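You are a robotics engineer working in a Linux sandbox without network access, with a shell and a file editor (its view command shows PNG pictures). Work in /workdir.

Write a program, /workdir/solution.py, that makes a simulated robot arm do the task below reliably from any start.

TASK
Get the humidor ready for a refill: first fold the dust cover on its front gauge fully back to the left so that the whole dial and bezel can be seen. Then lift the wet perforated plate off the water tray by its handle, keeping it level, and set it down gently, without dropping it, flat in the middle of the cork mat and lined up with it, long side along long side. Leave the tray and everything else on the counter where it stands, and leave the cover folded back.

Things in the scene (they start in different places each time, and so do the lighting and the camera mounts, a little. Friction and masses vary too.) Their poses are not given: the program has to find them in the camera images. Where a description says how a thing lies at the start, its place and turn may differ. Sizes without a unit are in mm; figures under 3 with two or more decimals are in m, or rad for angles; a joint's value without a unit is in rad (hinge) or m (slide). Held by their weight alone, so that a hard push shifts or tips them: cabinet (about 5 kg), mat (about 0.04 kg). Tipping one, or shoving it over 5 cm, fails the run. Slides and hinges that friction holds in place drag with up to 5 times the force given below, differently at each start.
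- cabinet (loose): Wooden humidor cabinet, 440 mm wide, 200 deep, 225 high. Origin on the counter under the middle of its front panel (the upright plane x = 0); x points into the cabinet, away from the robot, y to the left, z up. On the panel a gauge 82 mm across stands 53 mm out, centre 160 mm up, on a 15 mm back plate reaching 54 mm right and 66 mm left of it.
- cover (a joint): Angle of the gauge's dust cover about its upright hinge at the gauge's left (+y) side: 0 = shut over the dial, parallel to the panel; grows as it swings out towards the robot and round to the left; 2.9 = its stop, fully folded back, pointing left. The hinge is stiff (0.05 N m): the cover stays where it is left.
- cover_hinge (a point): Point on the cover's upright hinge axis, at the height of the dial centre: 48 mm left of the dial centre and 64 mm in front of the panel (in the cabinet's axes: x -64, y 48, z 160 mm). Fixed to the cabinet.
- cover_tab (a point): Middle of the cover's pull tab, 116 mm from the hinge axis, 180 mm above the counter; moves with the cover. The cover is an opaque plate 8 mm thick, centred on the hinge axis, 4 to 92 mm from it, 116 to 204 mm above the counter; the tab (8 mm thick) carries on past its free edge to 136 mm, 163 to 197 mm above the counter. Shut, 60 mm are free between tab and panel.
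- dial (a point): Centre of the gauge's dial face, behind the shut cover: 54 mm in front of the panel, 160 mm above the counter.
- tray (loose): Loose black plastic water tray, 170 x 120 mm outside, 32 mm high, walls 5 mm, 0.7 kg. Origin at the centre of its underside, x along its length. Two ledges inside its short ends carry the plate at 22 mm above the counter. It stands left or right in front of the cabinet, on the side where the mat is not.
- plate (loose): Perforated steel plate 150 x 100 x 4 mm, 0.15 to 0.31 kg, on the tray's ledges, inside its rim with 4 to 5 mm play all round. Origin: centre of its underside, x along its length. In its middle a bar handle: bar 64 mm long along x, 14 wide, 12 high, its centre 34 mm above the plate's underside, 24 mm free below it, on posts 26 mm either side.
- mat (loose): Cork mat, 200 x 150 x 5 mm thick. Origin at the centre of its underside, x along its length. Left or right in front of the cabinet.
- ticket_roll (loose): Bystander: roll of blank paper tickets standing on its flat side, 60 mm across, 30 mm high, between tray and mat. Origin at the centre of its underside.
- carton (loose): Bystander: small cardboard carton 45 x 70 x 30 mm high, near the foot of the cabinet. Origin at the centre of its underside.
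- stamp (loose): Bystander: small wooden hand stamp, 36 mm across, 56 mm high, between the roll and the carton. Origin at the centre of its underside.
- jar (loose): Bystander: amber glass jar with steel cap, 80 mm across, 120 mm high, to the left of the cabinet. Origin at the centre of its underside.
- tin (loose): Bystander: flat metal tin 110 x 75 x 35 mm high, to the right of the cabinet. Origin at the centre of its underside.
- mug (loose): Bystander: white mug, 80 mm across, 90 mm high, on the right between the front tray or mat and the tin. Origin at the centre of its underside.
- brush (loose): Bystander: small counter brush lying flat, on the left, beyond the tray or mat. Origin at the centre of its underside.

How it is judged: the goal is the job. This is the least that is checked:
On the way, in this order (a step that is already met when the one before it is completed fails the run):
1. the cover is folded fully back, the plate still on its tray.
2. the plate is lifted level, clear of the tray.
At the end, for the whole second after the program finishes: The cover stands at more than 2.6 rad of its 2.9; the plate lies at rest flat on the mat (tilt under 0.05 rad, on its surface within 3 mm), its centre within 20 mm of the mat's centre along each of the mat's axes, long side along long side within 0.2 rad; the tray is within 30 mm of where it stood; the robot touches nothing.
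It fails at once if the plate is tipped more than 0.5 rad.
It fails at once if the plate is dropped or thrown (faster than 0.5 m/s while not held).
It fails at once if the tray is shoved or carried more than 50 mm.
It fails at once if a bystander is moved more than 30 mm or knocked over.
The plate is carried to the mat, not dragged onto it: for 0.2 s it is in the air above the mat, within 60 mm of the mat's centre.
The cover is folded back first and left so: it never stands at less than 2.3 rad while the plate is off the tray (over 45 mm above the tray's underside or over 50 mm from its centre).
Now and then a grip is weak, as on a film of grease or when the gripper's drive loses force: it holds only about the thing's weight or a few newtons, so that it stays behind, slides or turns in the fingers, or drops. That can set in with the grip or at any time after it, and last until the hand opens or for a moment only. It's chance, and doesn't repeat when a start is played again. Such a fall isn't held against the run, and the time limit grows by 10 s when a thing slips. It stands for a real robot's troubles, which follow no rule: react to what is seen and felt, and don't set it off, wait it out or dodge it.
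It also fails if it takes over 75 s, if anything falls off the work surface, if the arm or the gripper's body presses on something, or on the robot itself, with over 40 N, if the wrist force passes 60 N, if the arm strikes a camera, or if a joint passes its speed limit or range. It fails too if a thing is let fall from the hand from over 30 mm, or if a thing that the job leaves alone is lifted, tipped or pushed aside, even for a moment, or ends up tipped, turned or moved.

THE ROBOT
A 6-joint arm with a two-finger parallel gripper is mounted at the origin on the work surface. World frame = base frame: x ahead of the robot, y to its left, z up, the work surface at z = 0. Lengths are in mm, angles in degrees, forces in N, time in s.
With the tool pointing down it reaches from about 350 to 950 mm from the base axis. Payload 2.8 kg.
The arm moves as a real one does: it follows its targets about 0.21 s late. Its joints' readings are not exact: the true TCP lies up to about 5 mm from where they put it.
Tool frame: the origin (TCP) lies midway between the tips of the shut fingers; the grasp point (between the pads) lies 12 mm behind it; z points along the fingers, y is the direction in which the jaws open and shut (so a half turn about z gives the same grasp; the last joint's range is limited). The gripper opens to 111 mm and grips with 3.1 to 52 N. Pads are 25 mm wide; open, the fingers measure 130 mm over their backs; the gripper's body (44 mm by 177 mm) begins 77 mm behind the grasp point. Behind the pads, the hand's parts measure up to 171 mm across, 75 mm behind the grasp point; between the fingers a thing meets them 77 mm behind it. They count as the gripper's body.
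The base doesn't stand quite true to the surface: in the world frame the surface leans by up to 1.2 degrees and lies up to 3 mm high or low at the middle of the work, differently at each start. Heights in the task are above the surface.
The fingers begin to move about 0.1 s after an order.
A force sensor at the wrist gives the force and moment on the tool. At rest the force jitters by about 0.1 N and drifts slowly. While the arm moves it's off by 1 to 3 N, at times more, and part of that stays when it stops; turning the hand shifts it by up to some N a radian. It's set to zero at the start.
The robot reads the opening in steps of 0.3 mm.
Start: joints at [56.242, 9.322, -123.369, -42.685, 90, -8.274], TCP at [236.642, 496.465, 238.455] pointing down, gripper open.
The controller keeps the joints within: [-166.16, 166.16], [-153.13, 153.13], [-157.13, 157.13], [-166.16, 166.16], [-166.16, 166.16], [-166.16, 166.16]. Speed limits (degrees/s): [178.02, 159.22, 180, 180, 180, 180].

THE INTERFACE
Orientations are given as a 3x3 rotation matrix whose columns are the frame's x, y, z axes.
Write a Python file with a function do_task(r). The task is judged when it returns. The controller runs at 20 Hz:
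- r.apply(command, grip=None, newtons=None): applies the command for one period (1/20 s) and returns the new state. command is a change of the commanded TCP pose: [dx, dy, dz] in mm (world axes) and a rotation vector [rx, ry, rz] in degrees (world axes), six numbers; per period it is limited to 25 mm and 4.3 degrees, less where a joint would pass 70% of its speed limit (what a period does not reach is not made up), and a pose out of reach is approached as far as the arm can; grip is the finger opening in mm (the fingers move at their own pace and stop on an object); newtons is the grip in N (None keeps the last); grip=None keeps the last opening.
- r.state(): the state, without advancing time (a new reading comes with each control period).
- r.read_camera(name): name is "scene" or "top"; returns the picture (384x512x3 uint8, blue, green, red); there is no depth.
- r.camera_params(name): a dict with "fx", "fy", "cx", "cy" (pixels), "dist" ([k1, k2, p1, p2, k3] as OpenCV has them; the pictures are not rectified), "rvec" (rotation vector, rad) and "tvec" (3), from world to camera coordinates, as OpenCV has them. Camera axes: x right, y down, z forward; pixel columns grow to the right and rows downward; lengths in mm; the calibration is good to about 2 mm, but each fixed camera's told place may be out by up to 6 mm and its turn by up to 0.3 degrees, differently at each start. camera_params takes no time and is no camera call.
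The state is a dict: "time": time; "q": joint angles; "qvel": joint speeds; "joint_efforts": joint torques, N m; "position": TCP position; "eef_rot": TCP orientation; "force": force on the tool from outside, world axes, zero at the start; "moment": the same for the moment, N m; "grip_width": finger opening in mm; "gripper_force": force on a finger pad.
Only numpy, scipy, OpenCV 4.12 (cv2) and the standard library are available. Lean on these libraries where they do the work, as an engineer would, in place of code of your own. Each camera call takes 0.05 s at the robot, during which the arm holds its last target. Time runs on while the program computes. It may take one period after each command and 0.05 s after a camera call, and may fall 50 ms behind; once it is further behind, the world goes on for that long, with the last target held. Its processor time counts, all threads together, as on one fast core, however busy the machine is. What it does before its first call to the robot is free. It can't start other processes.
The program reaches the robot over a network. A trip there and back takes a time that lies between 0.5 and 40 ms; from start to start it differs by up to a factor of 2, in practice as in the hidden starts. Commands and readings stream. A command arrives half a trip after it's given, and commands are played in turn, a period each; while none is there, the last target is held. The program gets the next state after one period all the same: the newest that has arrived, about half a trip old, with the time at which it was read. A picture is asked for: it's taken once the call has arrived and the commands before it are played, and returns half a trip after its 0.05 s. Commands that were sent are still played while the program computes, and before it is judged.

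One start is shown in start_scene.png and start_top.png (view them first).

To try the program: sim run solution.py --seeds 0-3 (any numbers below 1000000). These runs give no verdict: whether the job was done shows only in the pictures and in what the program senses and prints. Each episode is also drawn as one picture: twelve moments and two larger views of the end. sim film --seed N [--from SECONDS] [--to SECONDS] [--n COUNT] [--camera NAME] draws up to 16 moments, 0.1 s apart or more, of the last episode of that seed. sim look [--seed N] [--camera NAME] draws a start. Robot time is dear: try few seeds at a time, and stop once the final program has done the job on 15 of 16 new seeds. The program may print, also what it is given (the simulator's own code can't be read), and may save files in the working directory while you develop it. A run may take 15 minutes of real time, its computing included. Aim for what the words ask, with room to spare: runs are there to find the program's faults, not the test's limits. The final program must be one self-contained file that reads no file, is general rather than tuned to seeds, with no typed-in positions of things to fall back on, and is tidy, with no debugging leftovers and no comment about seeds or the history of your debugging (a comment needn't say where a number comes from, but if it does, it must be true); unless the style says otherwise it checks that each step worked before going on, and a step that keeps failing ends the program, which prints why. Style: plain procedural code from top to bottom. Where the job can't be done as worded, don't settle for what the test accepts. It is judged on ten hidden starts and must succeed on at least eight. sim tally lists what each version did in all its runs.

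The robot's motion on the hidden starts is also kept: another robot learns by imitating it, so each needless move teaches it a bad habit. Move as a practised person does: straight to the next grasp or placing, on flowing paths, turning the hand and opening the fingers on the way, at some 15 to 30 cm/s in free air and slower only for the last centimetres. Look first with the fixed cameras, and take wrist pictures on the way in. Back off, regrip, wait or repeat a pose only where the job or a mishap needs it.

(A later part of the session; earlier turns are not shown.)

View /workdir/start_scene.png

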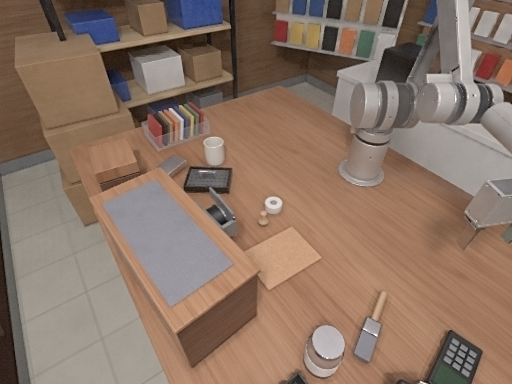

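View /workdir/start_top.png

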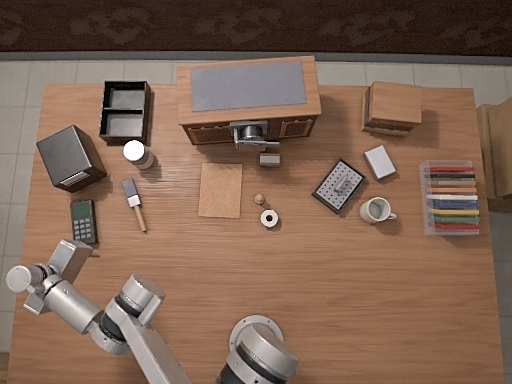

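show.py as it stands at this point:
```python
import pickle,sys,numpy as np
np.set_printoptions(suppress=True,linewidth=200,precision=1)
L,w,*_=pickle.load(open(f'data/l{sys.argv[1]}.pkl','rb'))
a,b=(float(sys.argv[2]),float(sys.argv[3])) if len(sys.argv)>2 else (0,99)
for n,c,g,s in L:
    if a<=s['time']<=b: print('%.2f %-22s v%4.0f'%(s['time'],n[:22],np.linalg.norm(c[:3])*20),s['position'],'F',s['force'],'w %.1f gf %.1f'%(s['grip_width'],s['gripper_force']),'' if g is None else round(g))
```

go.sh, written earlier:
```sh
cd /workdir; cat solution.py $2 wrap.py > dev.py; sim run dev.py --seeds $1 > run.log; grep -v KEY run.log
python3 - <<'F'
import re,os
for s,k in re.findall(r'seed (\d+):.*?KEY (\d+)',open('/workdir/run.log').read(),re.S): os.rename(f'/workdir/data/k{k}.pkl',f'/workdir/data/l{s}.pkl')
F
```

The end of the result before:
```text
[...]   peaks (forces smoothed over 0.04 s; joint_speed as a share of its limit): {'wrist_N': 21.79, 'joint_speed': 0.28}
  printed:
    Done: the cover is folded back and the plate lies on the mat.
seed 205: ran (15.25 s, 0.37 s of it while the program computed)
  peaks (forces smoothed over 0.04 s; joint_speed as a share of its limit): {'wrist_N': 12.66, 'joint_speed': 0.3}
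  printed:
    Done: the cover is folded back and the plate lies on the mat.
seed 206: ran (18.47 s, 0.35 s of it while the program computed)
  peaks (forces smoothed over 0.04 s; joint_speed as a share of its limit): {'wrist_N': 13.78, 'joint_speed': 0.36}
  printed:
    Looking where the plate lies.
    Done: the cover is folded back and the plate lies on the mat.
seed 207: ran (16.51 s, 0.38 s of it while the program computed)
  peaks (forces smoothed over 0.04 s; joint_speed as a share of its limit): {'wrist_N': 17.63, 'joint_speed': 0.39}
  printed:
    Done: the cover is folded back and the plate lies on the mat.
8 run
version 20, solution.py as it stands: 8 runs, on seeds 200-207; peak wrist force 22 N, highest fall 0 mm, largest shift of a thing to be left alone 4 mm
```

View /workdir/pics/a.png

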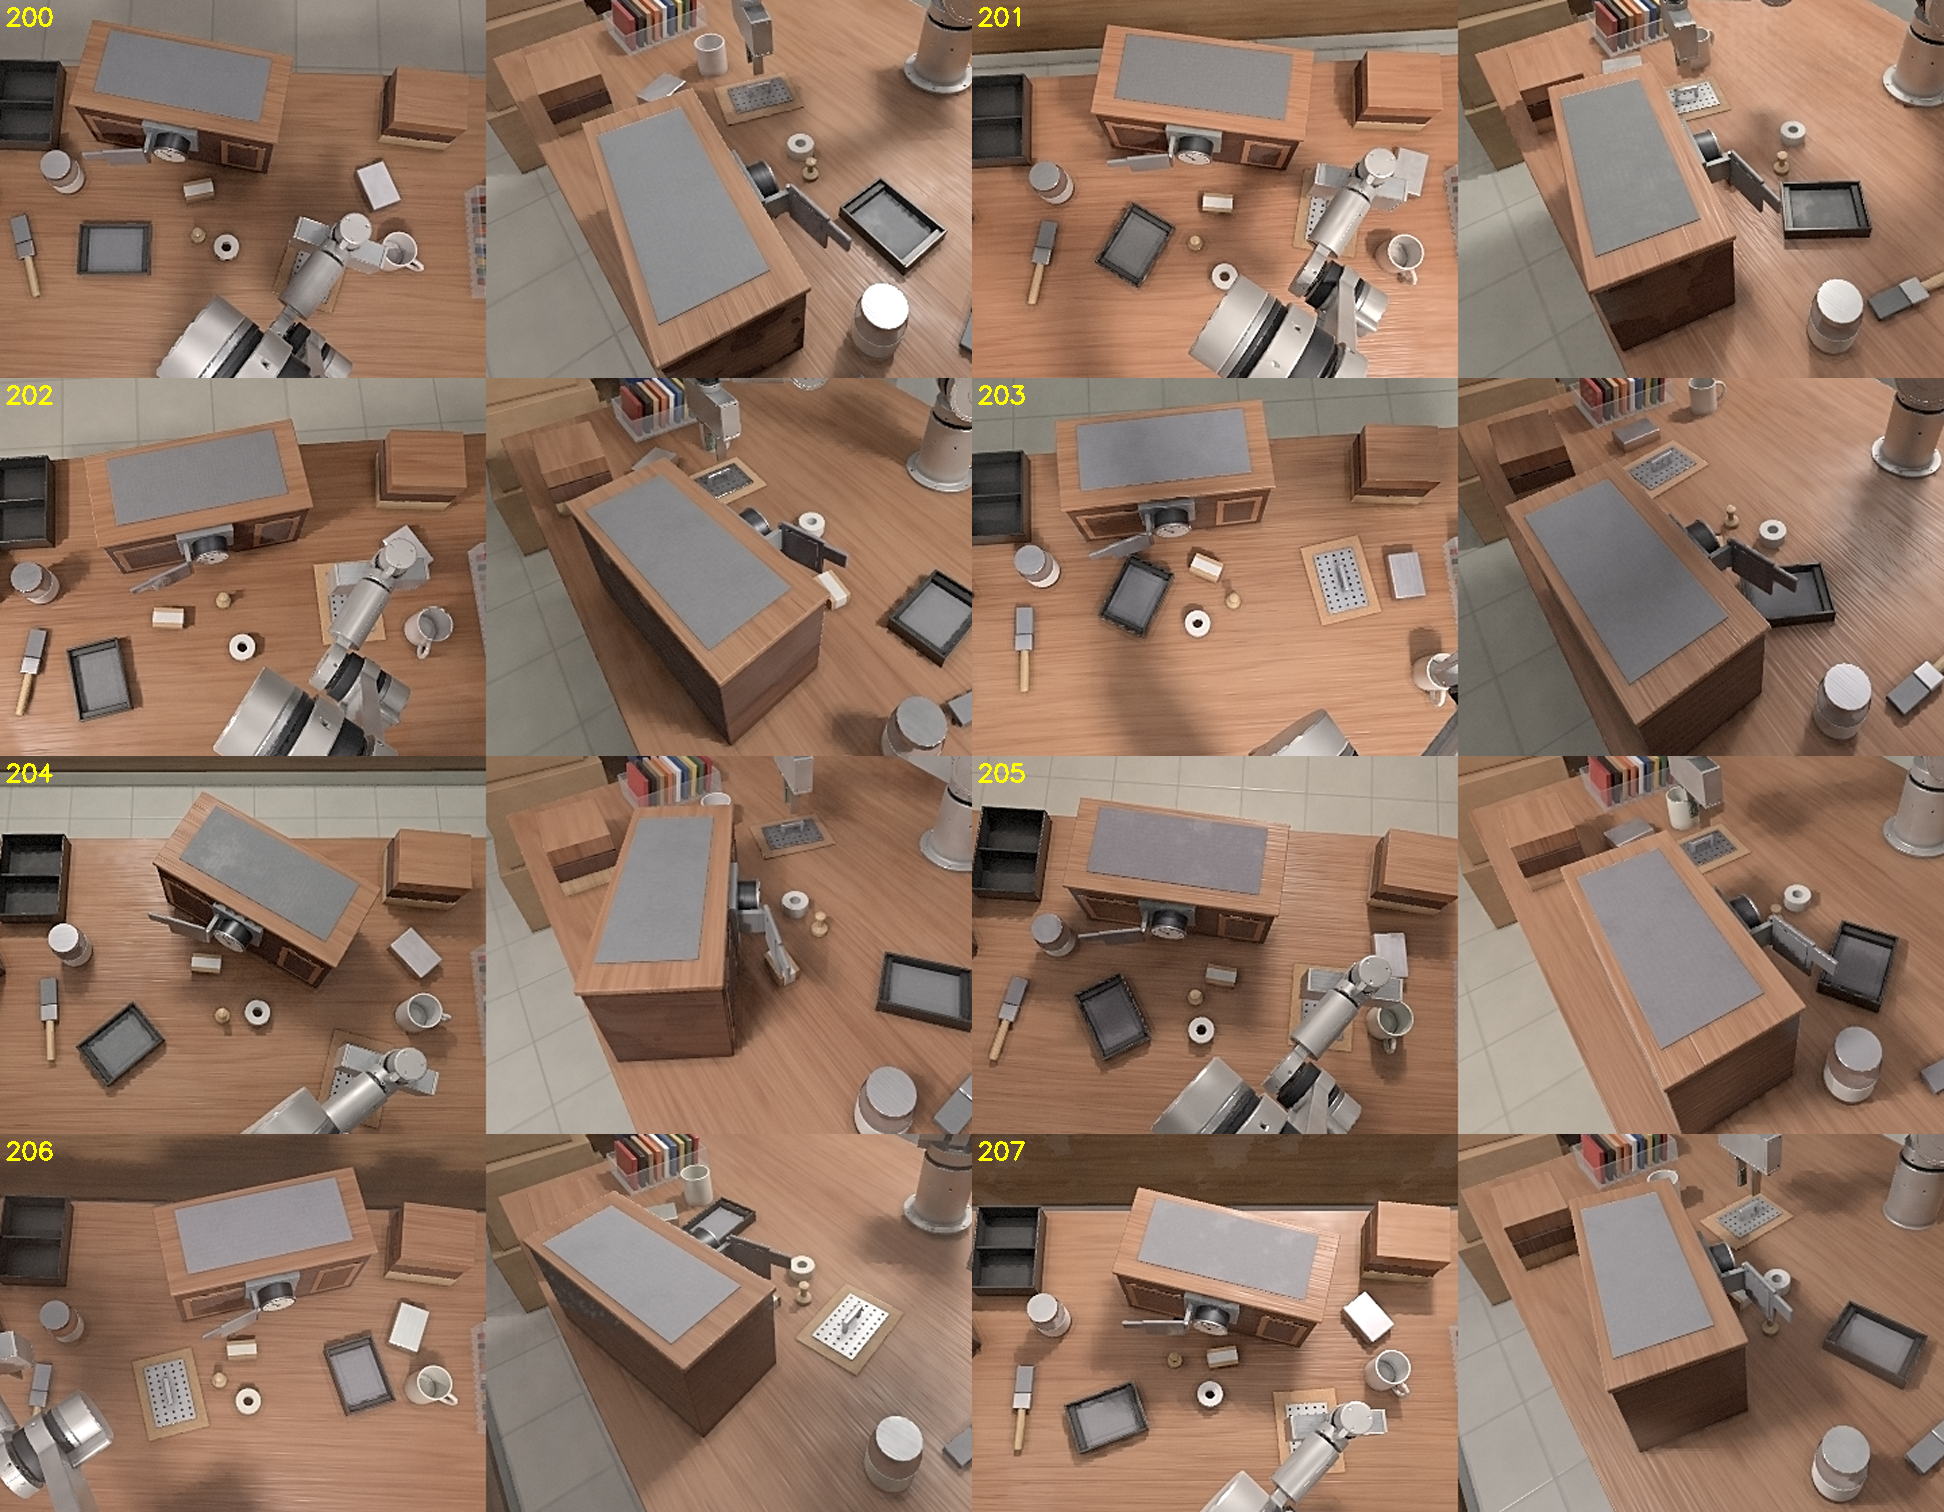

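```bash
cd /workdir; bash go.sh 203 | grep -v drawn; bash go.sh 206 | grep -v drawn; python3 chk.py 203 206; sim tally | tail -2; for s in 203 206; do python3 -c "
import pickle;w=pickle.load(open('data/l$s.pkl','rb'))[1];print(w['plate'],w['mat'],w['surface'])"; python3 show.py $s | grep -E 'close_on_handle  |set_d|open_f'; done
```

```text
seed 203: ran (17.42 s, 0.47 s of it while the program computed)
  peaks (forces smoothed over 0.04 s; joint_speed as a share of its limit): {'wrist_N': 12.14, 'joint_speed': 0.49}
  printed:
    Looking where the plate lies.
    Done: the cover is folded back and the plate lies on the mat.
1 run
seed 206: ran (16.96 s, 0.37 s of it while the program computed)
  peaks (forces smoothed over 0.04 s; joint_speed as a share of its limit): {'wrist_N': 24.3, 'joint_speed': 0.25}
  printed:
    Done: the cover is folded back and the plate lies on the mat.
1 run
203 cab [ 0.5  0.1 -0.1] tray [ 0.2  0.5 -0.3] stop at 2.89 cover seen 2.90 dz 6.6 F [13.  12.4  1.2  3.8 11.5] mingf 22 T 15.9
206 cab [ 0.1  0.  -0. ] tray [-0.   0.1  0.1] stop at 2.95 cover seen 2.92 dz 0.3 F [11.5 13.9  1.7  2.9 19.3] mingf 40 T 15.5
version 19, dev.py: 4 runs, on seeds 3,103,203,206; peak wrist force 25 N, highest fall 0 mm, largest shift of a thing to be left alone 0 mm
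version 20, solution.py as it stands: 8 runs, on seeds 200-207; peak wrist force 22 N, highest fall 0 mm, largest shift of a thing to be left alone 4 mm
[ 5.55156097e+02  1.64638329e+02 -5.10614672e-01] [ 5.64091396e+02 -3.34769347e+02  1.61014229e-01] [ 1.65239994  0.00709682 -0.00653916]
8.29 close_on_handle        v   0 [559.  161.9  46.3] F [ 0.1  0.3 -0.2] w 43.9 gf 0.0 39
8.34 close_on_handle        v   0 [559.7 162.1  46.2] F [-0.2  0.4 -0.1] w 43.9 gf 0.0 36
8.39 close_on_handle        v   0 [560.3 162.2  46.4] F [-0.1  0.3 -0. ] w 41.9 gf 0.0 34
8.44 close_on_handle        v   0 [560.7 162.3  46.6] F [-0.   0.1  0.3] w 38.8 gf 0.0 31
8.49 close_on_handle        v   0 [560.9 162.3  46.7] F [-0.1  0.3 -0.1] w 36.0 gf 0.0 29
8.54 close_on_handle        v   0 [561.  162.3  46.5] F [0.1 0.3 0.1] w 33.2 gf 0.0 26
8.59 close_on_handle        v   0 [561.  162.3  46.1] F [0.1 0.3 0. ] w 30.8 gf 0.0 24
8.64 close_on_handle        v   0 [560.9 162.3  45.8] F [ 0.  -0.   0.1] w 28.4 gf 0.0 21
8.69 close_on_handle        v   0 [560.8 162.3  45.4] F [0.3 0.2 0.1] w 25.9 gf 0.0 19
8.74 close_on_handle        v   0 [560.7 162.2  45.1] F [-0.1  0.2 -0.4] w 23.2 gf 0.0 16
8.79 close_on_handle        v   0 [560.7 162.2  44.9] F [-0.2  0.1 -0.3] w 20.8 gf 0.0 14
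8.84 close_on_handle        v   0 [560.6 162.2  44.8] F [-0.5  0.1 -0.3] w 18.3 gf 0.0 0
8.89 close_on_handle        v   0 [560.6 162.1  44.7] F [-0.7 -0.4  0.2] w 15.9 gf 0.5 0
8.94 close_on_handle        v   0 [560.6 162.   44.7] F [0.4 0.5 1. ] w 13.8 gf 40.0 0
12.44 set_down.creep         v  11 [ 569.8 -330.3   47.8] F [-0.   0.4 -2.4] w 13.8 gf 40.0 
12.49 set_down.creep         v  11 [ 569.9 -330.9   44.1] F [ 0.2  0.6 -2.7] w 13.8 gf 40.0 
12.54 set_down.creep         v  11 [ 569.8 -331.3   41.2] F [ 0.2  1.  -0.4] w 13.8 gf 40.0 
12.59 set_down.creep         v  11 [ 570.4 -331.7   40. ] F [-0.1  3.2  4.8] w 13.8 gf 40.1 
12.64 set_down.creep         v 109 [ 570.7 -332.2   39.3] F [0.9 3.5 5.6] w 13.8 gf 40.0 
12.69 set_down               v   0 [ 570.6 -332.5   38.3] F [ 1.1  1.  -0.8] w 14.2 gf 5.0 
12.74 set_down.creep         v  11 [ 570.4 -332.7   38.2] F [ 0.8  0.2 -0.5] w 14.2 gf 5.0 
12.79 set_down.creep         v  11 [ 570.3 -332.9   38.2] F [ 0.2  0.3 -1. ] w 14.2 gf 5.0 
12.84 set_down.creep         v  11 [ 570.2 -333.    38.1] F [ 0.1  0.3 -1.1] w 14.2 gf 5.0 
12.89 set_down.creep         v  11 [ 570.2 -333.1   38.1] F [ 0.3  0.6 -1.3] w 14.2 gf 5.0 
12.94 set_down.creep         v  11 [ 570.1 -333.1   38.1] F [ 0.3  0.6 -1.3] w 14.2 gf 5.0 
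12.99 set_down.creep         v  11 [ 570.1 -333.1   38.1] F [ 0.1  0.5 -1.3] w 14.2 gf 5.0 
13.04 set_down.creep         v  11 [ 570.1 -333.1   38.1] F [ 0.3  0.8 -1.2] w 14.2 gf 5.0 
13.09 set_down.creep         v  11 [ 570.1 -333.1   38.1] F [ 0.2  0.4 -1.2] w 14.2 gf 5.0 
13.14 set_down.creep         v  11 [ 570.1 -333.1   38.1] F [ 0.1  0.5 -1.3] w 14.2 gf 5.0 
13.19 set_down.creep         v  11 [ 570.1 -333.1   38.1] F [ 0.1  0.5 -1.3] w 14.2 gf 5.0 
13.24 set_down.creep         v  11 [ 570.1 -333.1   38.1] F [ 0.1  0.3 -1.3] w 14.2 gf 5.0 
13.29 set_down.creep         v  11 [ 570.3 -333.3   38.3] F [-0.4  0.5 -1.8] w 14.2 gf 5.0 
13.34 set_down.creep         v  11 [ 570.8 -333.8   38.8] F [-0.   0.2 -1.8] w 13.8 gf 5.0 
13.39 set_down.creep         v  11 [ 571.  -334.    38.4] F [-0.1  0.3 -1.8] w 14.2 gf 5.0 
13.44 set_down.creep         v  11 [ 570.9 -333.9   37.6] F [ 0.6  0.6 -0.8] w 14.2 gf 5.0 
13.49 set_down.creep         v  11 [ 571.1 -334.    37.2] F [-3.4  3.3  9.8] w 14.2 gf 5.0 
13.54 set_down.creep         v 121 [ 571.3 -334.1   36.8] F [-2.7  3.8 10.5] w 14.2 gf 5.0 
13.59 open_fingers           v   0 [ 571.2 -334.1   36.3] F [-0.6  1.9  9.9] w 14.2 gf 5.0 44
13.64 open_fingers           v   0 [ 571.2 -334.1   36.3] F [-0.3  2.1  9.2] w 14.2 gf 5.0 44
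13.69 open_fingers           v   0 [ 571.1 -334.1   36.1] F [ 0.9 -0.1  1.1] w 15.9 gf 0.0 44
13.74 open_fingers           v   0 [ 571.1 -334.1   36.1] F [0.2 0.4 0.4] w 20.8 gf 0.0 44
[ 5.00368802e+02 -3.13317771e+02  3.28479184e-01] [4.43476442e+02 1.41962171e+02 2.77745512e-01] [-0.79164077  0.01316644 -0.00165502]
9.63 close_on_handle        v   0 [ 499.8 -312.    43.7] F [0.2 0.2 0.1] w 43.9 gf 0.0 39
9.68 close_on_handle        v   0 [ 500.3 -312.4   43.5] F [0.2 0.2 0.2] w 43.9 gf 0.0 36
9.73 close_on_handle        v   0 [ 500.6 -312.8   43.5] F [ 0.1 -0.2  0.1] w 41.9 gf 0.0 34
9.78 close_on_handle        v   0 [ 500.8 -313.    43.3] F [ 0.1 -0.2  0.4] w 38.8 gf 0.0 31
9.83 close_on_handle        v   0 [ 500.9 -313.1   43.1] F [0.3 0.1 0.1] w 36.0 gf 0.0 29
9.88 close_on_handle        v   0 [ 500.9 -313.1   42.7] F [0.2 0.4 0. ] w 33.2 gf 0.0 26
9.93 close_on_handle        v   0 [ 500.8 -313.    42.3] F [ 0.   0.6 -0.2] w 30.8 gf 0.0 24
9.98 close_on_handle        v   0 [ 500.8 -313.    42. ] F [0.2 0.4 0. ] w 28.4 gf 0.0 21
10.03 close_on_handle        v   0 [ 500.7 -313.    41.7] F [0.2 0.3 0.2] w 25.9 gf 0.0 19
10.08 close_on_handle        v   0 [ 500.7 -313.    41.5] F [0.3 0.3 0. ] w 23.2 gf 0.0 16
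10.13 close_on_handle        v   0 [ 500.7 -312.9   41.4] F [0.  0.5 0.3] w 20.8 gf 0.0 14
10.18 close_on_handle        v   0 [ 500.7 -313.    41.3] F [ 0.1 -0.2  0.3] w 18.3 gf 0.1 0
10.23 close_on_handle        v   0 [ 500.7 -313.    41.3] F [ 0.2 -0.3  0.2] w 15.9 gf 0.2 0
10.28 close_on_handle        v   0 [ 500.7 -313.1   41.3] F [-0.6  0.6  1.5] w 13.8 gf 40.0 0
13.53 set_down.creep         v  11 [439.8 140.5  41.4] F [ 0.6  0.4 -1.9] w 13.8 gf 40.0 
13.58 set_down.creep         v  11 [439.6 140.6  37.3] F [-0.1  0.3 -2.4] w 13.8 gf 40.0 
13.63 set_down.creep         v  11 [440.  140.8  34.5] F [ 0.2  0.3 -2.4] w 13.8 gf 40.0 
13.68 set_down.creep         v  11 [440.9 141.1  32.6] F [ 0.   0.7 -2. ] w 13.8 gf 40.0 
13.73 set_down.creep         v  11 [441.7 141.4  31.3] F [ 0.3  0.4 -2.4] w 13.8 gf 40.0 
13.78 set_down.creep         v  11 [442.4 141.7  30.3] F [ 0.2  0.3 -2.1] w 13.8 gf 40.0 
13.83 set_down.creep         v  11 [442.9 142.   29.6] F [ 0.1  0.2 -2. ] w 13.8 gf 40.0 
13.88 set_down.creep         v  11 [443.3 142.2  28.9] F [ 0.1  0.1 -1.9] w 13.8 gf 40.0 
13.93 set_down.creep         v  11 [443.5 142.3  28.2] F [ 0.3  0.2 -1.6] w 13.8 gf 40.0 
13.98 set_down.creep         v  11 [443.6 142.4  27.5] F [-0.   0.  -1.6] w 13.8 gf 40.0 
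14.03 set_down.creep         v  11 [443.7 142.5  26.7] F [ 0.2  0.3 -1.8] w 13.8 gf 40.0 
14.08 set_down.creep         v  11 [443.7 142.5  25.9] F [ 0.3  0.2 -2. ] w 13.8 gf 40.0 
14.13 set_down.creep         v  11 [443.6 142.6  25.2] F [ 0.3  0.3 -2.2] w 13.8 gf 40.0 
14.18 set_down.creep         v  11 [443.6 142.6  24.5] F [ 0.3  0.2 -2. ] w 13.8 gf 40.0 
14.23 set_down.creep         v  11 [443.6 142.6  23.8] F [-0.   0.1 -1.7] w 13.8 gf 40.0 
14.28 set_down.creep         v  11 [443.6 142.5  23.2] F [ 0.1 -0.  -1.8] w 13.8 gf 40.0 
14.33 set_down.creep         v  11 [443.7 142.4  22.6] F [ 0.  -0.4 -1.4] w 13.8 gf 40.0 
14.38 set_down.creep         v  11 [443.9 142.4  22.3] F [-5.1 -0.8 10.5] w 13.8 gf 40.0 
14.43 set_down.creep         v  75 [444.3 142.5  22.3] F [-7.2 -1.  17.9] w 13.8 gf 40.0 
14.48 open_fingers           v   0 [444.6 142.5  22.2] F [-9.7 -1.3 24.4] w 13.8 gf 40.0 44
14.53 open_fingers           v   0 [444.6 142.5  22.2] F [-9.6 -1.2 23.2] w 13.8 gf 40.0 44
14.58 open_fingers           v   0 [444.5 142.5  22.1] F [-0.3  0.2  0.5] w 15.9 gf 0.0 44
14.63 open_fingers           v   0 [444.6 142.5  22.1] F [ 0.3 -0.1  0.7] w 20.4 gf 0.0 44
```

```bash
cd /workdir; python3 - <<'E'
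import pickle,numpy as np
np.set_printoptions(suppress=True,precision=2,linewidth=200)
L=pickle.load(open('data/l203.pkl','rb'))[0]
for n,c,g,s in L:
    if n[:3] in('car','set'): print('%.2f'%s['time'],s['position'].round(1),'z',s['eef_rot'][:,2],'F',s['force'].round(1),'M',s['moment'],'%.1f %.1f'%(s['grip_width'],s['gripper_force']))
E
sim film --seed 203 --from 9 --to 14 --n 12
```

```text
8.99 [560.6 162.   44.7] z [ 0.44 -0.25 -0.87] F [0.  0.7 2. ] M [0.09 0.12 0.05] 13.8 40.0
9.04 [560.6 162.   44.7] z [ 0.44 -0.25 -0.87] F [-0.1  0.8  2.1] M [0.07 0.11 0.02] 13.8 40.0
9.09 [560.6 162.   44.7] z [ 0.44 -0.25 -0.87] F [0.1 0.6 2.1] M [0.09 0.1  0.03] 13.8 40.0
9.14 [560.6 162.   44.7] z [ 0.44 -0.25 -0.87] F [0.1 0.9 2.1] M [0.09 0.13 0.02] 13.8 40.0
9.19 [560.6 162.   44.7] z [ 0.44 -0.25 -0.87] F [-0.1  0.6  1.8] M [0.08 0.11 0.05] 13.8 40.0
9.24 [560.6 162.   44.7] z [ 0.44 -0.25 -0.87] F [0.2 0.8 2. ] M [0.09 0.12 0.02] 13.8 40.0
9.29 [560.6 162.   44.7] z [ 0.44 -0.25 -0.87] F [0.1 0.6 1.7] M [0.1  0.11 0.03] 13.8 40.0
9.34 [560.8 162.1  45. ] z [ 0.44 -0.25 -0.86] F [ 0.3  0.1 -3. ] M [ 0.27  0.5  -0.01] 13.8 40.0
9.39 [561.4 162.3  46.5] z [ 0.44 -0.24 -0.86] F [-0.3  0.3 -2.3] M [ 0.25  0.47 -0.  ] 13.8 40.0
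9.44 [562.  162.5  48.1] z [ 0.44 -0.24 -0.86] F [-0.4 -0.2 -2.4] M [ 0.12  0.55 -0.01] 13.8 40.0
9.49 [562.  162.5  50.1] z [ 0.44 -0.24 -0.86] F [-0.4 -0.3 -2.7] M [ 0.09  0.59 -0.02] 13.8 40.0
9.54 [561.8 162.4  52.6] z [ 0.44 -0.24 -0.86] F [ 0.1  0.7 -3.1] M [ 0.27  0.52 -0.01] 13.8 40.0
9.59 [561.6 162.3  55.7] z [ 0.44 -0.25 -0.86] F [-0.   0.5 -3. ] M [ 0.27  0.49 -0.  ] 13.8 40.0
9.64 [561.3 162.3  59.5] z [ 0.44 -0.25 -0.86] F [-0.2  0.4 -3.1] M [ 0.28  0.52 -0.  ] 13.8 40.0
9.69 [561.1 162.2  64.1] z [ 0.44 -0.25 -0.86] F [-0.2  0.1 -3.1] M [ 0.28  0.52 -0.01] 13.8 40.0
9.74 [561.1 162.2  69.9] z [ 0.44 -0.25 -0.86] F [ 0.8 -0.1 -2.9] M [ 0.27  0.52 -0.  ] 13.8 40.0
9.79 [561.1 162.2  76.5] z [ 0.44 -0.24 -0.86] F [ 1.   0.1 -3.2] M [ 0.22  0.47 -0.01] 13.8 40.0
9.84 [561.1 162.3  83.1] z [ 0.44 -0.24 -0.86] F [ 0.4  1.4 -3. ] M [0.32 0.48 0.04] 13.8 40.0
9.89 [561.2 160.5  89.1] z [ 0.45 -0.24 -0.86] F [-0.1  1.6 -2.1] M [0.36 0.48 0.04] 13.8 40.0
9.94 [561.1 156.2  93.2] z [ 0.45 -0.23 -0.86] F [-0.   1.1 -1.8] M [0.29 0.43 0.04] 13.8 40.0
9.99 [560.7 150.1  95.1] z [ 0.44 -0.23 -0.87] F [ 0.2  0.4 -3.1] M [0.33 0.52 0.01] 13.8 40.0
10.04 [561.  142.6  97.5] z [ 0.45 -0.23 -0.87] F [-0.3  1.1 -2.1] M [0.31 0.48 0.02] 13.8 40.0
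10.09 [561.6 133.9 100.2] z [ 0.45 -0.22 -0.87] F [-0.3  0.2 -3.6] M [0.28 0.52 0.01] 13.8 40.0
10.14 [562.7 124.  103. ] z [ 0.45 -0.22 -0.86] F [ 0.4  1.3 -2.6] M [0.26 0.47 0.02] 13.8 40.0
10.19 [563.5 113.2 104.7] z [ 0.46 -0.21 -0.86] F [ 0.   0.9 -2.6] M [0.25 0.46 0.02] 13.8 40.0
10.24 [564.  101.7 105.3] z [ 0.46 -0.2  -0.86] F [ 0.4  0.1 -2.6] M [0.23 0.48 0.01] 13.8 40.0
10.29 [564.2  89.9 105.1] z [ 0.46 -0.19 -0.86] F [-0.8 -0.1 -2.5] M [ 0.21  0.5  -0.  ] 13.8 40.0
10.34 [564.4  77.8 104.7] z [ 0.47 -0.19 -0.86] F [-0.1 -0.3 -2.4] M [0.2  0.52 0.  ] 13.8 40.0
10.39 [564.6  65.7 104.4] z [ 0.47 -0.18 -0.87] F [-0.5 -0.7 -3. ] M [ 0.2   0.54 -0.01] 13.8 40.0
10.44 [564.9  53.5 104.1] z [ 0.47 -0.17 -0.87] F [-1.2 -0.3 -1.7] M [0.18 0.52 0.  ] 13.8 40.0
10.49 [565.2  41.3 104. ] z [ 0.47 -0.17 -0.87] F [ 0.2  0.5 -2.5] M [ 0.16  0.53 -0.02] 13.8 40.0
10.54 [565.5  29.1 104. ] z [ 0.47 -0.16 -0.87] F [ 0.5  1.3 -2.8] M [0.15 0.53 0.01] 13.8 40.0
10.59 [565.8  16.9 104.1] z [ 0.48 -0.15 -0.87] F [ 0.1  0.2 -3. ] M [ 0.17  0.54 -0.  ] 13.8 40.0
10.64 [566.1   4.6 104.1] z [ 0.48 -0.14 -0.87] F [ 0.1  0.6 -3.7] M [ 0.12  0.53 -0.02] 13.8 40.0
10.69 [566.5  -7.6 104.2] z [ 0.48 -0.13 -0.87] F [ 0.3  0.9 -3.3] M [0.13 0.53 0.  ] 13.8 40.0
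10.74 [566.8 -19.9 104.2] z [ 0.48 -0.13 -0.87] F [ 0.2  1.7 -1.7] M [ 0.12  0.54 -0.01] 13.8 40.0
10.79 [567.  -32.1 104.2] z [ 0.49 -0.12 -0.87] F [ 0.7 -0.1 -2.4] M [ 0.13  0.54 -0.01] 13.8 33.4
10.84 [567.  -44.3 104.2] z [ 0.49 -0.11 -0.87] F [ 0.  -0.  -2.4] M [ 0.1   0.51 -0.01] 13.8 23.0
10.89 [566.6 -56.4 104.2] z [ 0.49 -0.1  -0.87] F [ 0.2  0.9 -1.6] M [ 0.09  0.5  -0.01] 13.8 22.0
10.94 [566.  -68.4 104.2] z [ 0.49 -0.09 -0.87] F [-0.9  0.5 -1.1] M [ 0.04  0.47 -0.02] 13.8 40.0
10.99 [564.8 -80.1 102.6] z [ 0.49 -0.09 -0.87] F [-1.   0.2 -1.7] M [ 0.08  0.58 -0.  ] 13.8 40.0
11.04 [564.2 -91.9 100.9] z [ 0.49 -0.08 -0.87] F [-0.3  0.7 -2.8] M [ 0.06  0.59 -0.  ] 13.8 40.0
11.09 [ 564.2 -103.9  100.2] z [ 0.49 -0.07 -0.87] F [-0.6  0.2 -2.1] M [ 0.06  0.57 -0.01] 13.8 40.0
11.14 [ 564.6 -116.1  100.1] z [ 0.49 -0.06 -0.87] F [ 0.2 -0.5 -2.1] M [0.04 0.56 0.01] 13.8 40.0
11.19 [ 564.9 -128.2  100.2] z [ 0.49 -0.05 -0.87] F [ 0.5  0.1 -1.8] M [ 0.03  0.54 -0.01] 13.8 40.0
11.24 [ 565.3 -140.4  100.5] z [ 0.49 -0.04 -0.87] F [ 0.2  0.1 -2. ] M [ 0.02  0.56 -0.01] 13.8 40.0
11.29 [ 565.7 -152.6  100.6] z [ 0.49 -0.03 -0.87] F [-0.   0.2 -1.6] M [ 0.01  0.55 -0.02] 13.8 40.0
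11.34 [ 566.  -164.7  100.8] z [ 0.49 -0.03 -0.87] F [-0.1 -0.3 -2.8] M [ 0.01  0.54 -0.02] 13.8 40.0
11.39 [ 566.4 -176.9  100.8] z [ 0.49 -0.02 -0.87] F [ 0.3  0.3 -2.7] M [ 0.01  0.56 -0.01] 13.8 40.0
11.44 [ 566.7 -189.1  100.9] z [ 0.49 -0.01 -0.87] F [-0.   0.6 -2.9] M [ 0.    0.56 -0.01] 13.8 40.0
11.49 [ 567.  -201.2  100.9] z [ 0.49 -0.   -0.87] F [ 0.1 -0.  -3.1] M [-0.    0.56 -0.02] 13.8 40.0
11.54 [ 567.3 -213.4  100.9] z [ 0.49  0.01 -0.87] F [ 0.   0.1 -3.1] M [-0.04  0.54  0.01] 13.8 40.0
11.59 [ 567.6 -225.6  101. ] z [ 0.49  0.02 -0.87] F [-0.7  0.1 -3. ] M [-0.04  0.55 -0.01] 13.8 40.0
11.64 [ 567.9 -237.7  101. ] z [ 0.49  0.02 -0.87] F [-0.7  0.1 -2.7] M [-0.06  0.53 -0.01] 13.8 40.0
11.69 [ 568.2 -249.9  101. ] z [ 0.49  0.03 -0.87] F [-1.   0.  -2.9] M [-0.07  0.56 -0.01] 13.8 40.0
11.74 [ 568.5 -262.   101.1] z [ 0.49  0.04 -0.87] F [-0.5  0.5 -3. ] M [-0.08  0.56 -0.01] 13.8 40.0
11.79 [ 568.8 -273.7  101.3] z [ 0.49  0.05 -0.87] F [-0.4  0.4 -2.4] M [-0.1   0.56 -0.02] 13.8 40.0
11.84 [ 569.1 -284.7  101.5] z [ 0.49  0.05 -0.87] F [-0.3 -0.4 -2.4] M [-0.13  0.55 -0.04] 13.8 40.0
11.89 [ 569.3 -294.6  101.2] z [ 0.49  0.06 -0.87] F [-0.5 -0.2 -2.3] M [-0.17  0.53 -0.05] 13.8 40.0
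11.94 [ 569.6 -303.3  100.4] z [ 0.49  0.06 -0.87] F [ 0.1  0.1 -3.5] M [-0.13  0.61 -0.03] 13.8 40.0
11.99 [ 570.1 -310.9  100.2] z [ 0.5   0.07 -0.87] F [-0.6 -0.3 -2. ] M [-0.14  0.54 -0.03] 13.8 40.0
12.04 [ 570.9 -317.3   99.1] z [ 0.5   0.07 -0.86] F [ 0.2 -0.5 -1.8] M [-0.16  0.51 -0.04] 13.8 40.0
12.09 [ 571.5 -322.3   95.8] z [ 0.5   0.07 -0.86] F [ 0.4 -0.  -1.3] M [-0.16  0.49 -0.04] 13.8 40.0
12.14 [ 571.7 -325.8   89.3] z [ 0.5   0.07 -0.86] F [ 0.8 -0.5 -1. ] M [-0.15  0.47 -0.05] 13.8 40.0
12.19 [ 570.8 -327.6   79.9] z [ 0.49  0.08 -0.87] F [-0.  -0.2 -2.3] M [-0.17  0.52 -0.05] 13.8 40.0
12.24 [ 569.7 -328.1   70.3] z [ 0.49  0.08 -0.87] F [-0.3 -0.3 -3.8] M [-0.14  0.62 -0.02] 13.8 40.0
12.29 [ 569.2 -328.5   62.8] z [ 0.49  0.09 -0.87] F [-1.   0.1 -2.7] M [-0.12  0.59 -0.01] 13.8 40.0
12.34 [ 569.1 -328.8   56.7] z [ 0.49  0.09 -0.87] F [-0.6 -0.2 -2.6] M [-0.1  0.6  0. ] 13.8 40.0
12.39 [ 569.4 -329.5   52. ] z [ 0.49  0.09 -0.87] F [-0.8 -0.2 -2.5] M [-0.1   0.57 -0.02] 13.8 40.0
12.44 [ 569.8 -330.3   47.8] z [ 0.49  0.09 -0.87] F [-0.   0.4 -2.4] M [-0.12  0.54 -0.02] 13.8 40.0
12.49 [ 569.9 -330.9   44.1] z [ 0.49  0.08 -0.87] F [ 0.2  0.6 -2.7] M [-0.13  0.55 -0.01] 13.8 40.0
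12.54 [ 569.8 -331.3   41.2] z [ 0.49  0.08 -0.87] F [ 0.2  1.  -0.4] M [-0.09  0.46  0.04] 13.8 40.0
12.59 [ 570.4 -331.7   40. ] z [ 0.49  0.08 -0.87] F [-0.1  3.2  4.8] M [0.19 0.35 0.07] 13.8 40.1
12.64 [ 570.7 -332.2   39.3] z [ 0.5   0.08 -0.87] F [0.9 3.5 5.6] M [0.19 0.21 0.08] 13.8 40.0
12.69 [ 570.6 -332.5   38.3] z [ 0.49  0.08 -0.87] F [ 1.1  1.  -0.8] M [-0.04  0.36  0.06] 14.2 5.0
12.74 [ 570.4 -332.7   38.2] z [ 0.49  0.08 -0.87] F [ 0.8  0.2 -0.5] M [-0.09  0.4  -0.02] 14.2 5.0
12.79 [ 570.3 -332.9   38.2] z [ 0.49  0.08 -0.87] F [ 0.2  0.3 -1. ] M [-0.12  0.45 -0.02] 14.2 5.0
12.84 [ 570.2 -333.    38.1] z [ 0.49  0.08 -0.87] F [ 0.1  0.3 -1.1] M [-0.1   0.45  0.01] 14.2 5.0
12.89 [ 570.2 -333.1   38.1] z [ 0.49  0.08 -0.87] F [ 0.3  0.6 -1.3] M [-0.1   0.47  0.01] 14.2 5.0
12.94 [ 570.1 -333.1   38.1] z [ 0.49  0.08 -0.87] F [ 0.3  0.6 -1.3] M [-0.1   0.47  0.02] 14.2 5.0
12.99 [ 570.1 -333.1   38.1] z [ 0.49  0.08 -0.87] F [ 0.1  0.5 -1.3] M [-0.09  0.47  0.02] 14.2 5.0
13.04 [ 570.1 -333.1   38.1] z [ 0.49  0.08 -0.87] F [ 0.3  0.8 -1.2] M [-0.09  0.48  0.02] 14.2 5.0
13.09 [ 570.1 -333.1   38.1] z [ 0.49  0.08 -0.87] F [ 0.2  0.4 -1.2] M [-0.1   0.47  0.03] 14.2 5.0
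13.14 [ 570.1 -333.1   38.1] z [ 0.49  0.08 -0.87] F [ 0.1  0.5 -1.3] M [-0.08  0.47  0.01] 14.2 5.0
13.19 [ 570.1 -333.1   38.1] z [ 0.49  0.08 -0.87] F [ 0.1  0.5 -1.3] M [-0.07  0.46  0.02] 14.2 5.0
13.24 [ 570.1 -333.1   38.1] z [ 0.49  0.08 -0.87] F [ 0.1  0.3 -1.3] M [-0.1   0.47  0.01] 14.2 5.0
13.29 [ 570.3 -333.3   38.3] z [ 0.5   0.08 -0.87] F [-0.4  0.5 -1.8] M [-0.11  0.59  0.  ] 14.2 5.0
13.34 [ 570.8 -333.8   38.8] z [ 0.5   0.08 -0.86] F [-0.   0.2 -1.8] M [-0.14  0.55 -0.04] 13.8 5.0
13.39 [ 571.  -334.    38.4] z [ 0.5   0.08 -0.86] F [-0.1  0.3 -1.8] M [-0.11  0.5   0.  ] 14.2 5.0
13.44 [ 570.9 -333.9   37.6] z [ 0.5   0.08 -0.86] F [ 0.6  0.6 -0.8] M [-0.1   0.42  0.03] 14.2 5.0
13.49 [ 571.1 -334.    37.2] z [ 0.5   0.08 -0.86] F [-3.4  3.3  9.8] M [ 0.59 -0.    0.38] 14.2 5.0
13.54 [ 571.3 -334.1   36.8] z [ 0.5   0.08 -0.86] F [-2.7  3.8 10.5] M [ 0.76 -0.19  0.44] 14.2 5.0
picture: /workdir/pics/part_2_203.png
```

```bash
cd /workdir; for s in 200 201 202 204 205 207; do sim film --seed $s --from 0 --to 15.2 --n 2 --camera top; done; python3 - <<'E'
import cv2,glob,numpy as np
o=[]
for s in(200,201,202,204,205,207):
    im=cv2.imread(sorted(glob.glob(f'/workdir/pics/part_*_{s}.png'))[-1]);print(im.shape)
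    h,w=im.shape[:2];fw=round(h*4/3);a,b=im[:,:fw].astype(int),im[:,fw:2*fw].astype(int)
    d=np.clip(128+2*(b-a),0,255).astype(np.uint8)[int(h*.1):int(h*.7),int(fw*.2):int(fw*.8)]
    o.append(cv2.resize(d,(640,480),interpolation=cv2.INTER_CUBIC))
cv2.imwrite('/workdir/pics/a.png',np.vstack([np.hstack(o[:3]),np.hstack(o[3:])]))
E
```

View /workdir/pics/a.png

```text
picture: /workdir/pics/part_3_200.png
picture: /workdir/pics/part_4_201.png
picture: /workdir/pics/part_5_202.png
picture: /workdir/pics/part_6_204.png
picture: /workdir/pics/part_7_205.png
picture: /workdir/pics/part_8_207.png
(450, 1200, 3)
(450, 1200, 3)
(450, 1200, 3)
(450, 1200, 3)
(450, 1200, 3)
(450, 1200, 3)
```

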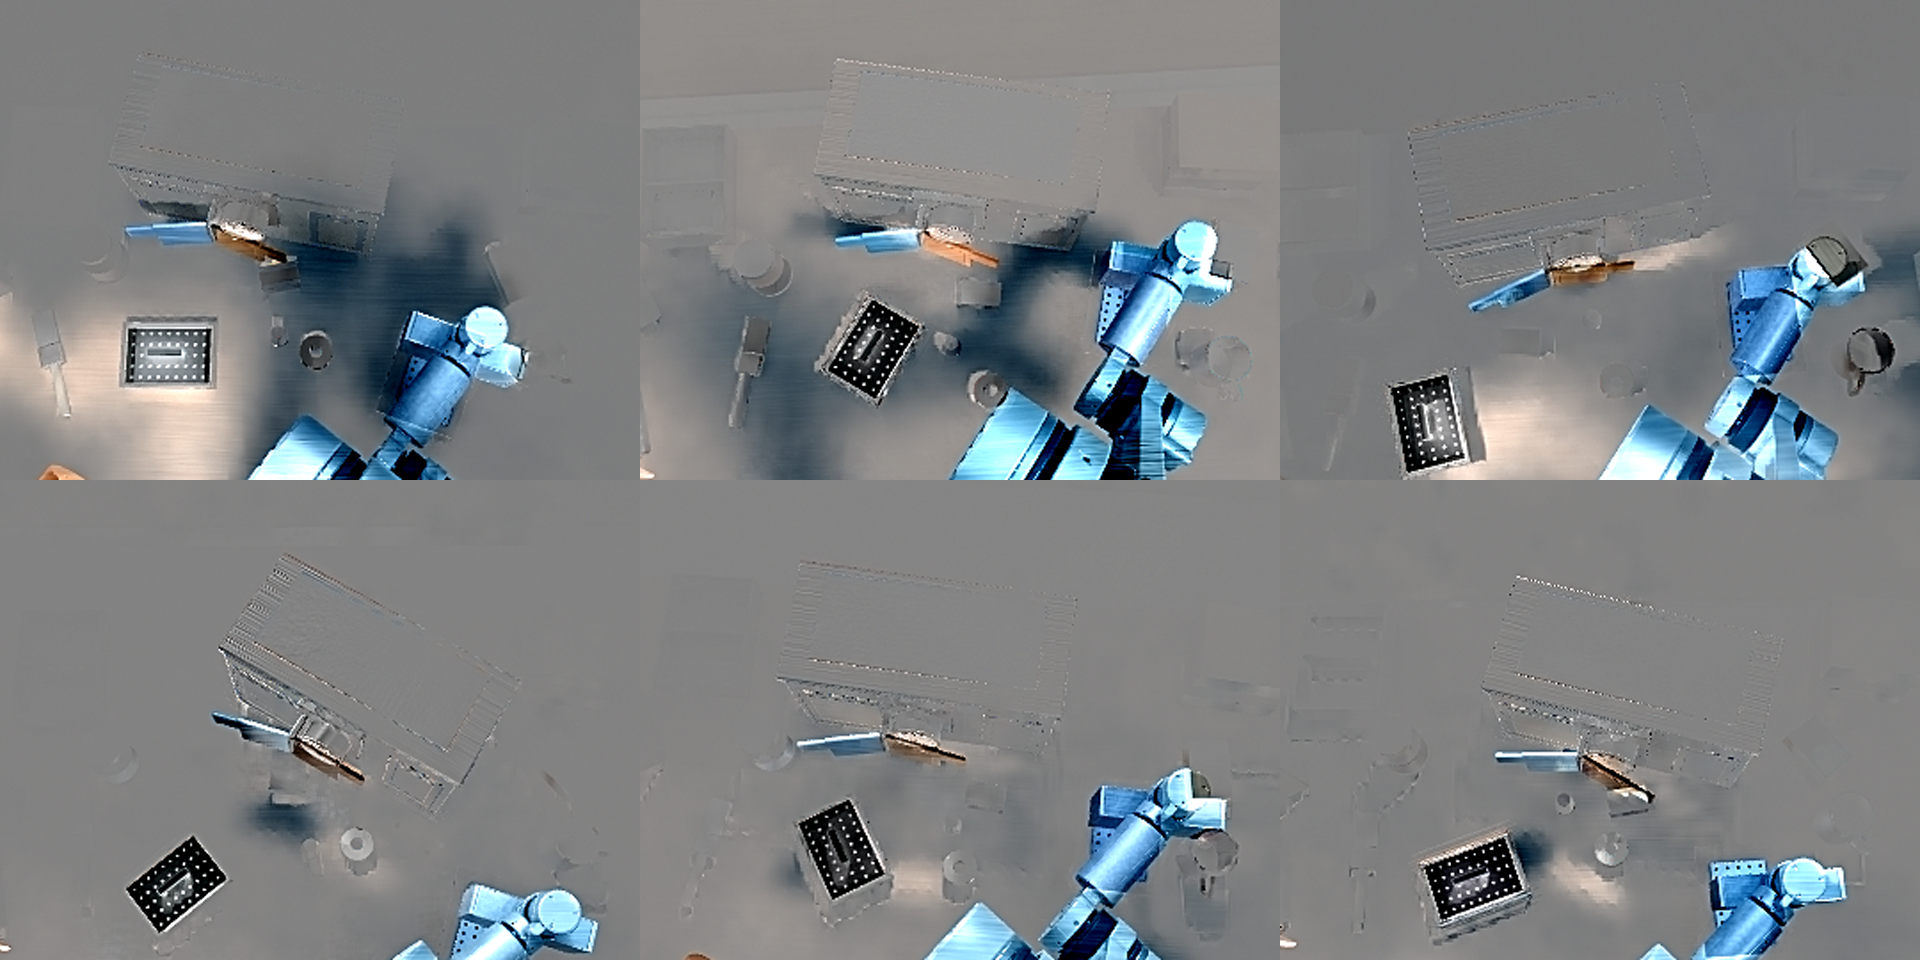

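```bash
cd /workdir; bash go.sh 207 | grep -v drawn; python3 chk.py 207; python3 show.py 207 | grep -E 'close_on|carry' | head -42;python3 -c "
import pickle;w=pickle.load(open('data/l207.pkl','rb'))[1];print(w['plate'],w['mat'],w['surface'])"
```

```text
seed 207: ran (16.62 s, 0.39 s of it while the program computed)
  peaks (forces smoothed over 0.04 s; joint_speed as a share of its limit): {'wrist_N': 17.62, 'joint_speed': 0.39}
  printed:
    Done: the cover is folded back and the plate lies on the mat.
1 run
207 cab [ 0.3 -0.  -0.2] tray [-2.3 -0.8 -0.6] stop at 2.93 cover seen 2.92 dz -2.3 F [ 9.3  9.8  4.5  5.5 13.8] mingf 40 T 15.2
8.66 close_on_handle.settle v   0 [401.  240.7  57.4] F [ 0.   0.3 -0.8] w 43.9 gf 0.0 
8.71 close_on_handle.settle v   0 [400.5 240.5  52.5] F [-0.4 -0.4 -0.4] w 43.9 gf 0.0 
8.76 close_on_handle.settle v   0 [400.4 240.5  49.4] F [-0.  -0.8 -0.8] w 43.9 gf 0.0 
8.81 close_on_handle.settle v   0 [400.4 240.5  47.8] F [-0.5  0.2 -0.5] w 43.9 gf 0.0 
8.86 close_on_handle        v   0 [400.7 240.5  47.3] F [-0.1 -0.4 -0.3] w 43.9 gf 0.0 39
8.91 close_on_handle        v   0 [400.9 240.6  47.2] F [-0.4 -0.1 -0.1] w 43.9 gf 0.0 36
8.96 close_on_handle        v   0 [401.1 240.6  47.2] F [-0.3 -0.1 -0.3] w 41.9 gf 0.0 34
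9.01 close_on_handle        v   0 [401.1 240.6  47.1] F [-0.3 -0.  -0.2] w 38.8 gf 0.0 31
9.06 close_on_handle        v   0 [401.  240.6  46.8] F [-0.4  0.  -0.1] w 36.0 gf 0.0 29
9.11 close_on_handle        v   0 [400.8 240.5  46.4] F [-0.3 -0.  -0.2] w 33.2 gf 0.0 26
9.16 close_on_handle        v   0 [400.6 240.4  46. ] F [-0.1  0.1  0. ] w 30.8 gf 0.0 24
9.21 close_on_handle        v   0 [400.3 240.3  45.6] F [-0.4 -0.1 -0.1] w 28.4 gf 0.0 21
9.26 close_on_handle        v   0 [400.2 240.3  45.2] F [-0.3  0.2  0.1] w 25.9 gf 0.0 19
9.31 close_on_handle        v   0 [400.1 240.2  45.1] F [-0.1  0.1 -0.1] w 23.2 gf 0.1 16
9.36 close_on_handle        v   0 [400.1 240.2  45. ] F [-0.   0.2  0.5] w 20.8 gf 0.3 14
9.41 close_on_handle        v   0 [400.  240.2  44.8] F [-0.1 -0.   0. ] w 18.3 gf 0.3 0
9.46 close_on_handle        v   0 [400.1 240.2  44.8] F [2.  0.9 0.3] w 15.9 gf 0.9 0
9.51 close_on_handle        v   0 [400.1 240.2  44.9] F [-1.4 -0.6  4.3] w 13.8 gf 40.0 0
9.56 carry.follow           v   9 [400.1 240.2  44.8] F [-0.7  0.1  5.2] w 13.8 gf 40.0 
9.61 carry.follow           v   9 [400.1 240.2  44.8] F [-0.8 -0.1  5.1] w 13.8 gf 40.0 
9.66 carry.follow           v  16 [400.1 240.2  44.8] F [-0.9 -0.   5. ] w 13.8 gf 40.0 
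9.71 carry.follow           v  18 [400.1 240.2  44.9] F [-0.5 -0.1  5.1] w 13.8 gf 40.0 
9.76 carry.follow           v  20 [400.1 240.2  44.9] F [-0.7 -0.1  5.4] w 13.8 gf 40.0 
9.81 carry.follow           v  24 [400.1 240.2  44.8] F [-0.9 -0.2  5.1] w 13.8 gf 40.0 
9.86 carry.follow           v  31 [400.1 240.2  44.9] F [ 0.4  0.4 -1.1] w 13.8 gf 40.0 
9.91 carry.follow           v  41 [399.6 240.1  44.9] F [ 1.6  0.9 -2. ] w 13.8 gf 40.0 
9.96 carry.follow           v  54 [398.8 239.7  45.2] F [ 0.7  0.9 -3.7] w 13.8 gf 40.0 
10.01 carry.follow           v  71 [398.4 239.6  46.4] F [ 1.   0.2 -4.4] w 13.8 gf 40.0 
10.06 carry.follow           v  92 [398.5 239.6  48.6] F [-0.4  0.1 -3.6] w 13.8 gf 40.0 
10.11 carry.follow           v 117 [398.6 239.6  51.4] F [-0.1  0.1 -3.1] w 13.8 gf 40.0 
10.16 carry.follow           v 141 [398.7 239.7  54.7] F [-0.7  0.3 -3.6] w 13.8 gf 40.0 
10.21 carry.follow           v 145 [398.9 239.8  58.8] F [-1.   0.3 -3.7] w 13.8 gf 40.0 
10.26 carry.follow           v 128 [398.9 239.8  63.5] F [-0.3  0.1 -3.8] w 13.8 gf 40.0 
10.31 carry.follow           v 125 [398.9 239.8  69.1] F [-0.5 -0.1 -3.3] w 13.8 gf 40.0 
10.36 carry.follow           v 136 [398.6 239.7  75.3] F [-0.2  0.2 -3.4] w 13.8 gf 40.0 
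10.41 carry.follow           v 160 [398.2 239.1  81.6] F [-0.3  0.3 -3. ] w 13.8 gf 40.0 
10.46 carry.follow           v 189 [398.  237.   87.5] F [-0.8  0.7 -2.9] w 13.8 gf 40.0 
10.51 carry.follow           v 217 [397.8 233.1  92.5] F [-0.8  0.1 -2.3] w 13.8 gf 40.0 
10.56 carry.follow           v 223 [397.6 227.5  96.4] F [-0.7  0.3 -2.4] w 13.8 gf 40.0 
10.61 carry.follow           v 223 [397.3 220.2  99.1] F [-0.3 -0.  -2.2] w 13.8 gf 40.0 
10.66 carry.follow           v 223 [396.3 211.5 100.2] F [-0.7 -1.5 -2.2] w 13.8 gf 40.0 
10.71 carry.follow           v 223 [394.5 201.5  99.9] F [-0.7  0.  -2.5] w 13.8 gf 40.0 
[399.46840664 239.69880215  -1.21404195] [ 3.64285125e+02 -2.40823735e+02  8.13253533e-02] [ 0.95504571 -0.01334192 -0.00764945]
```

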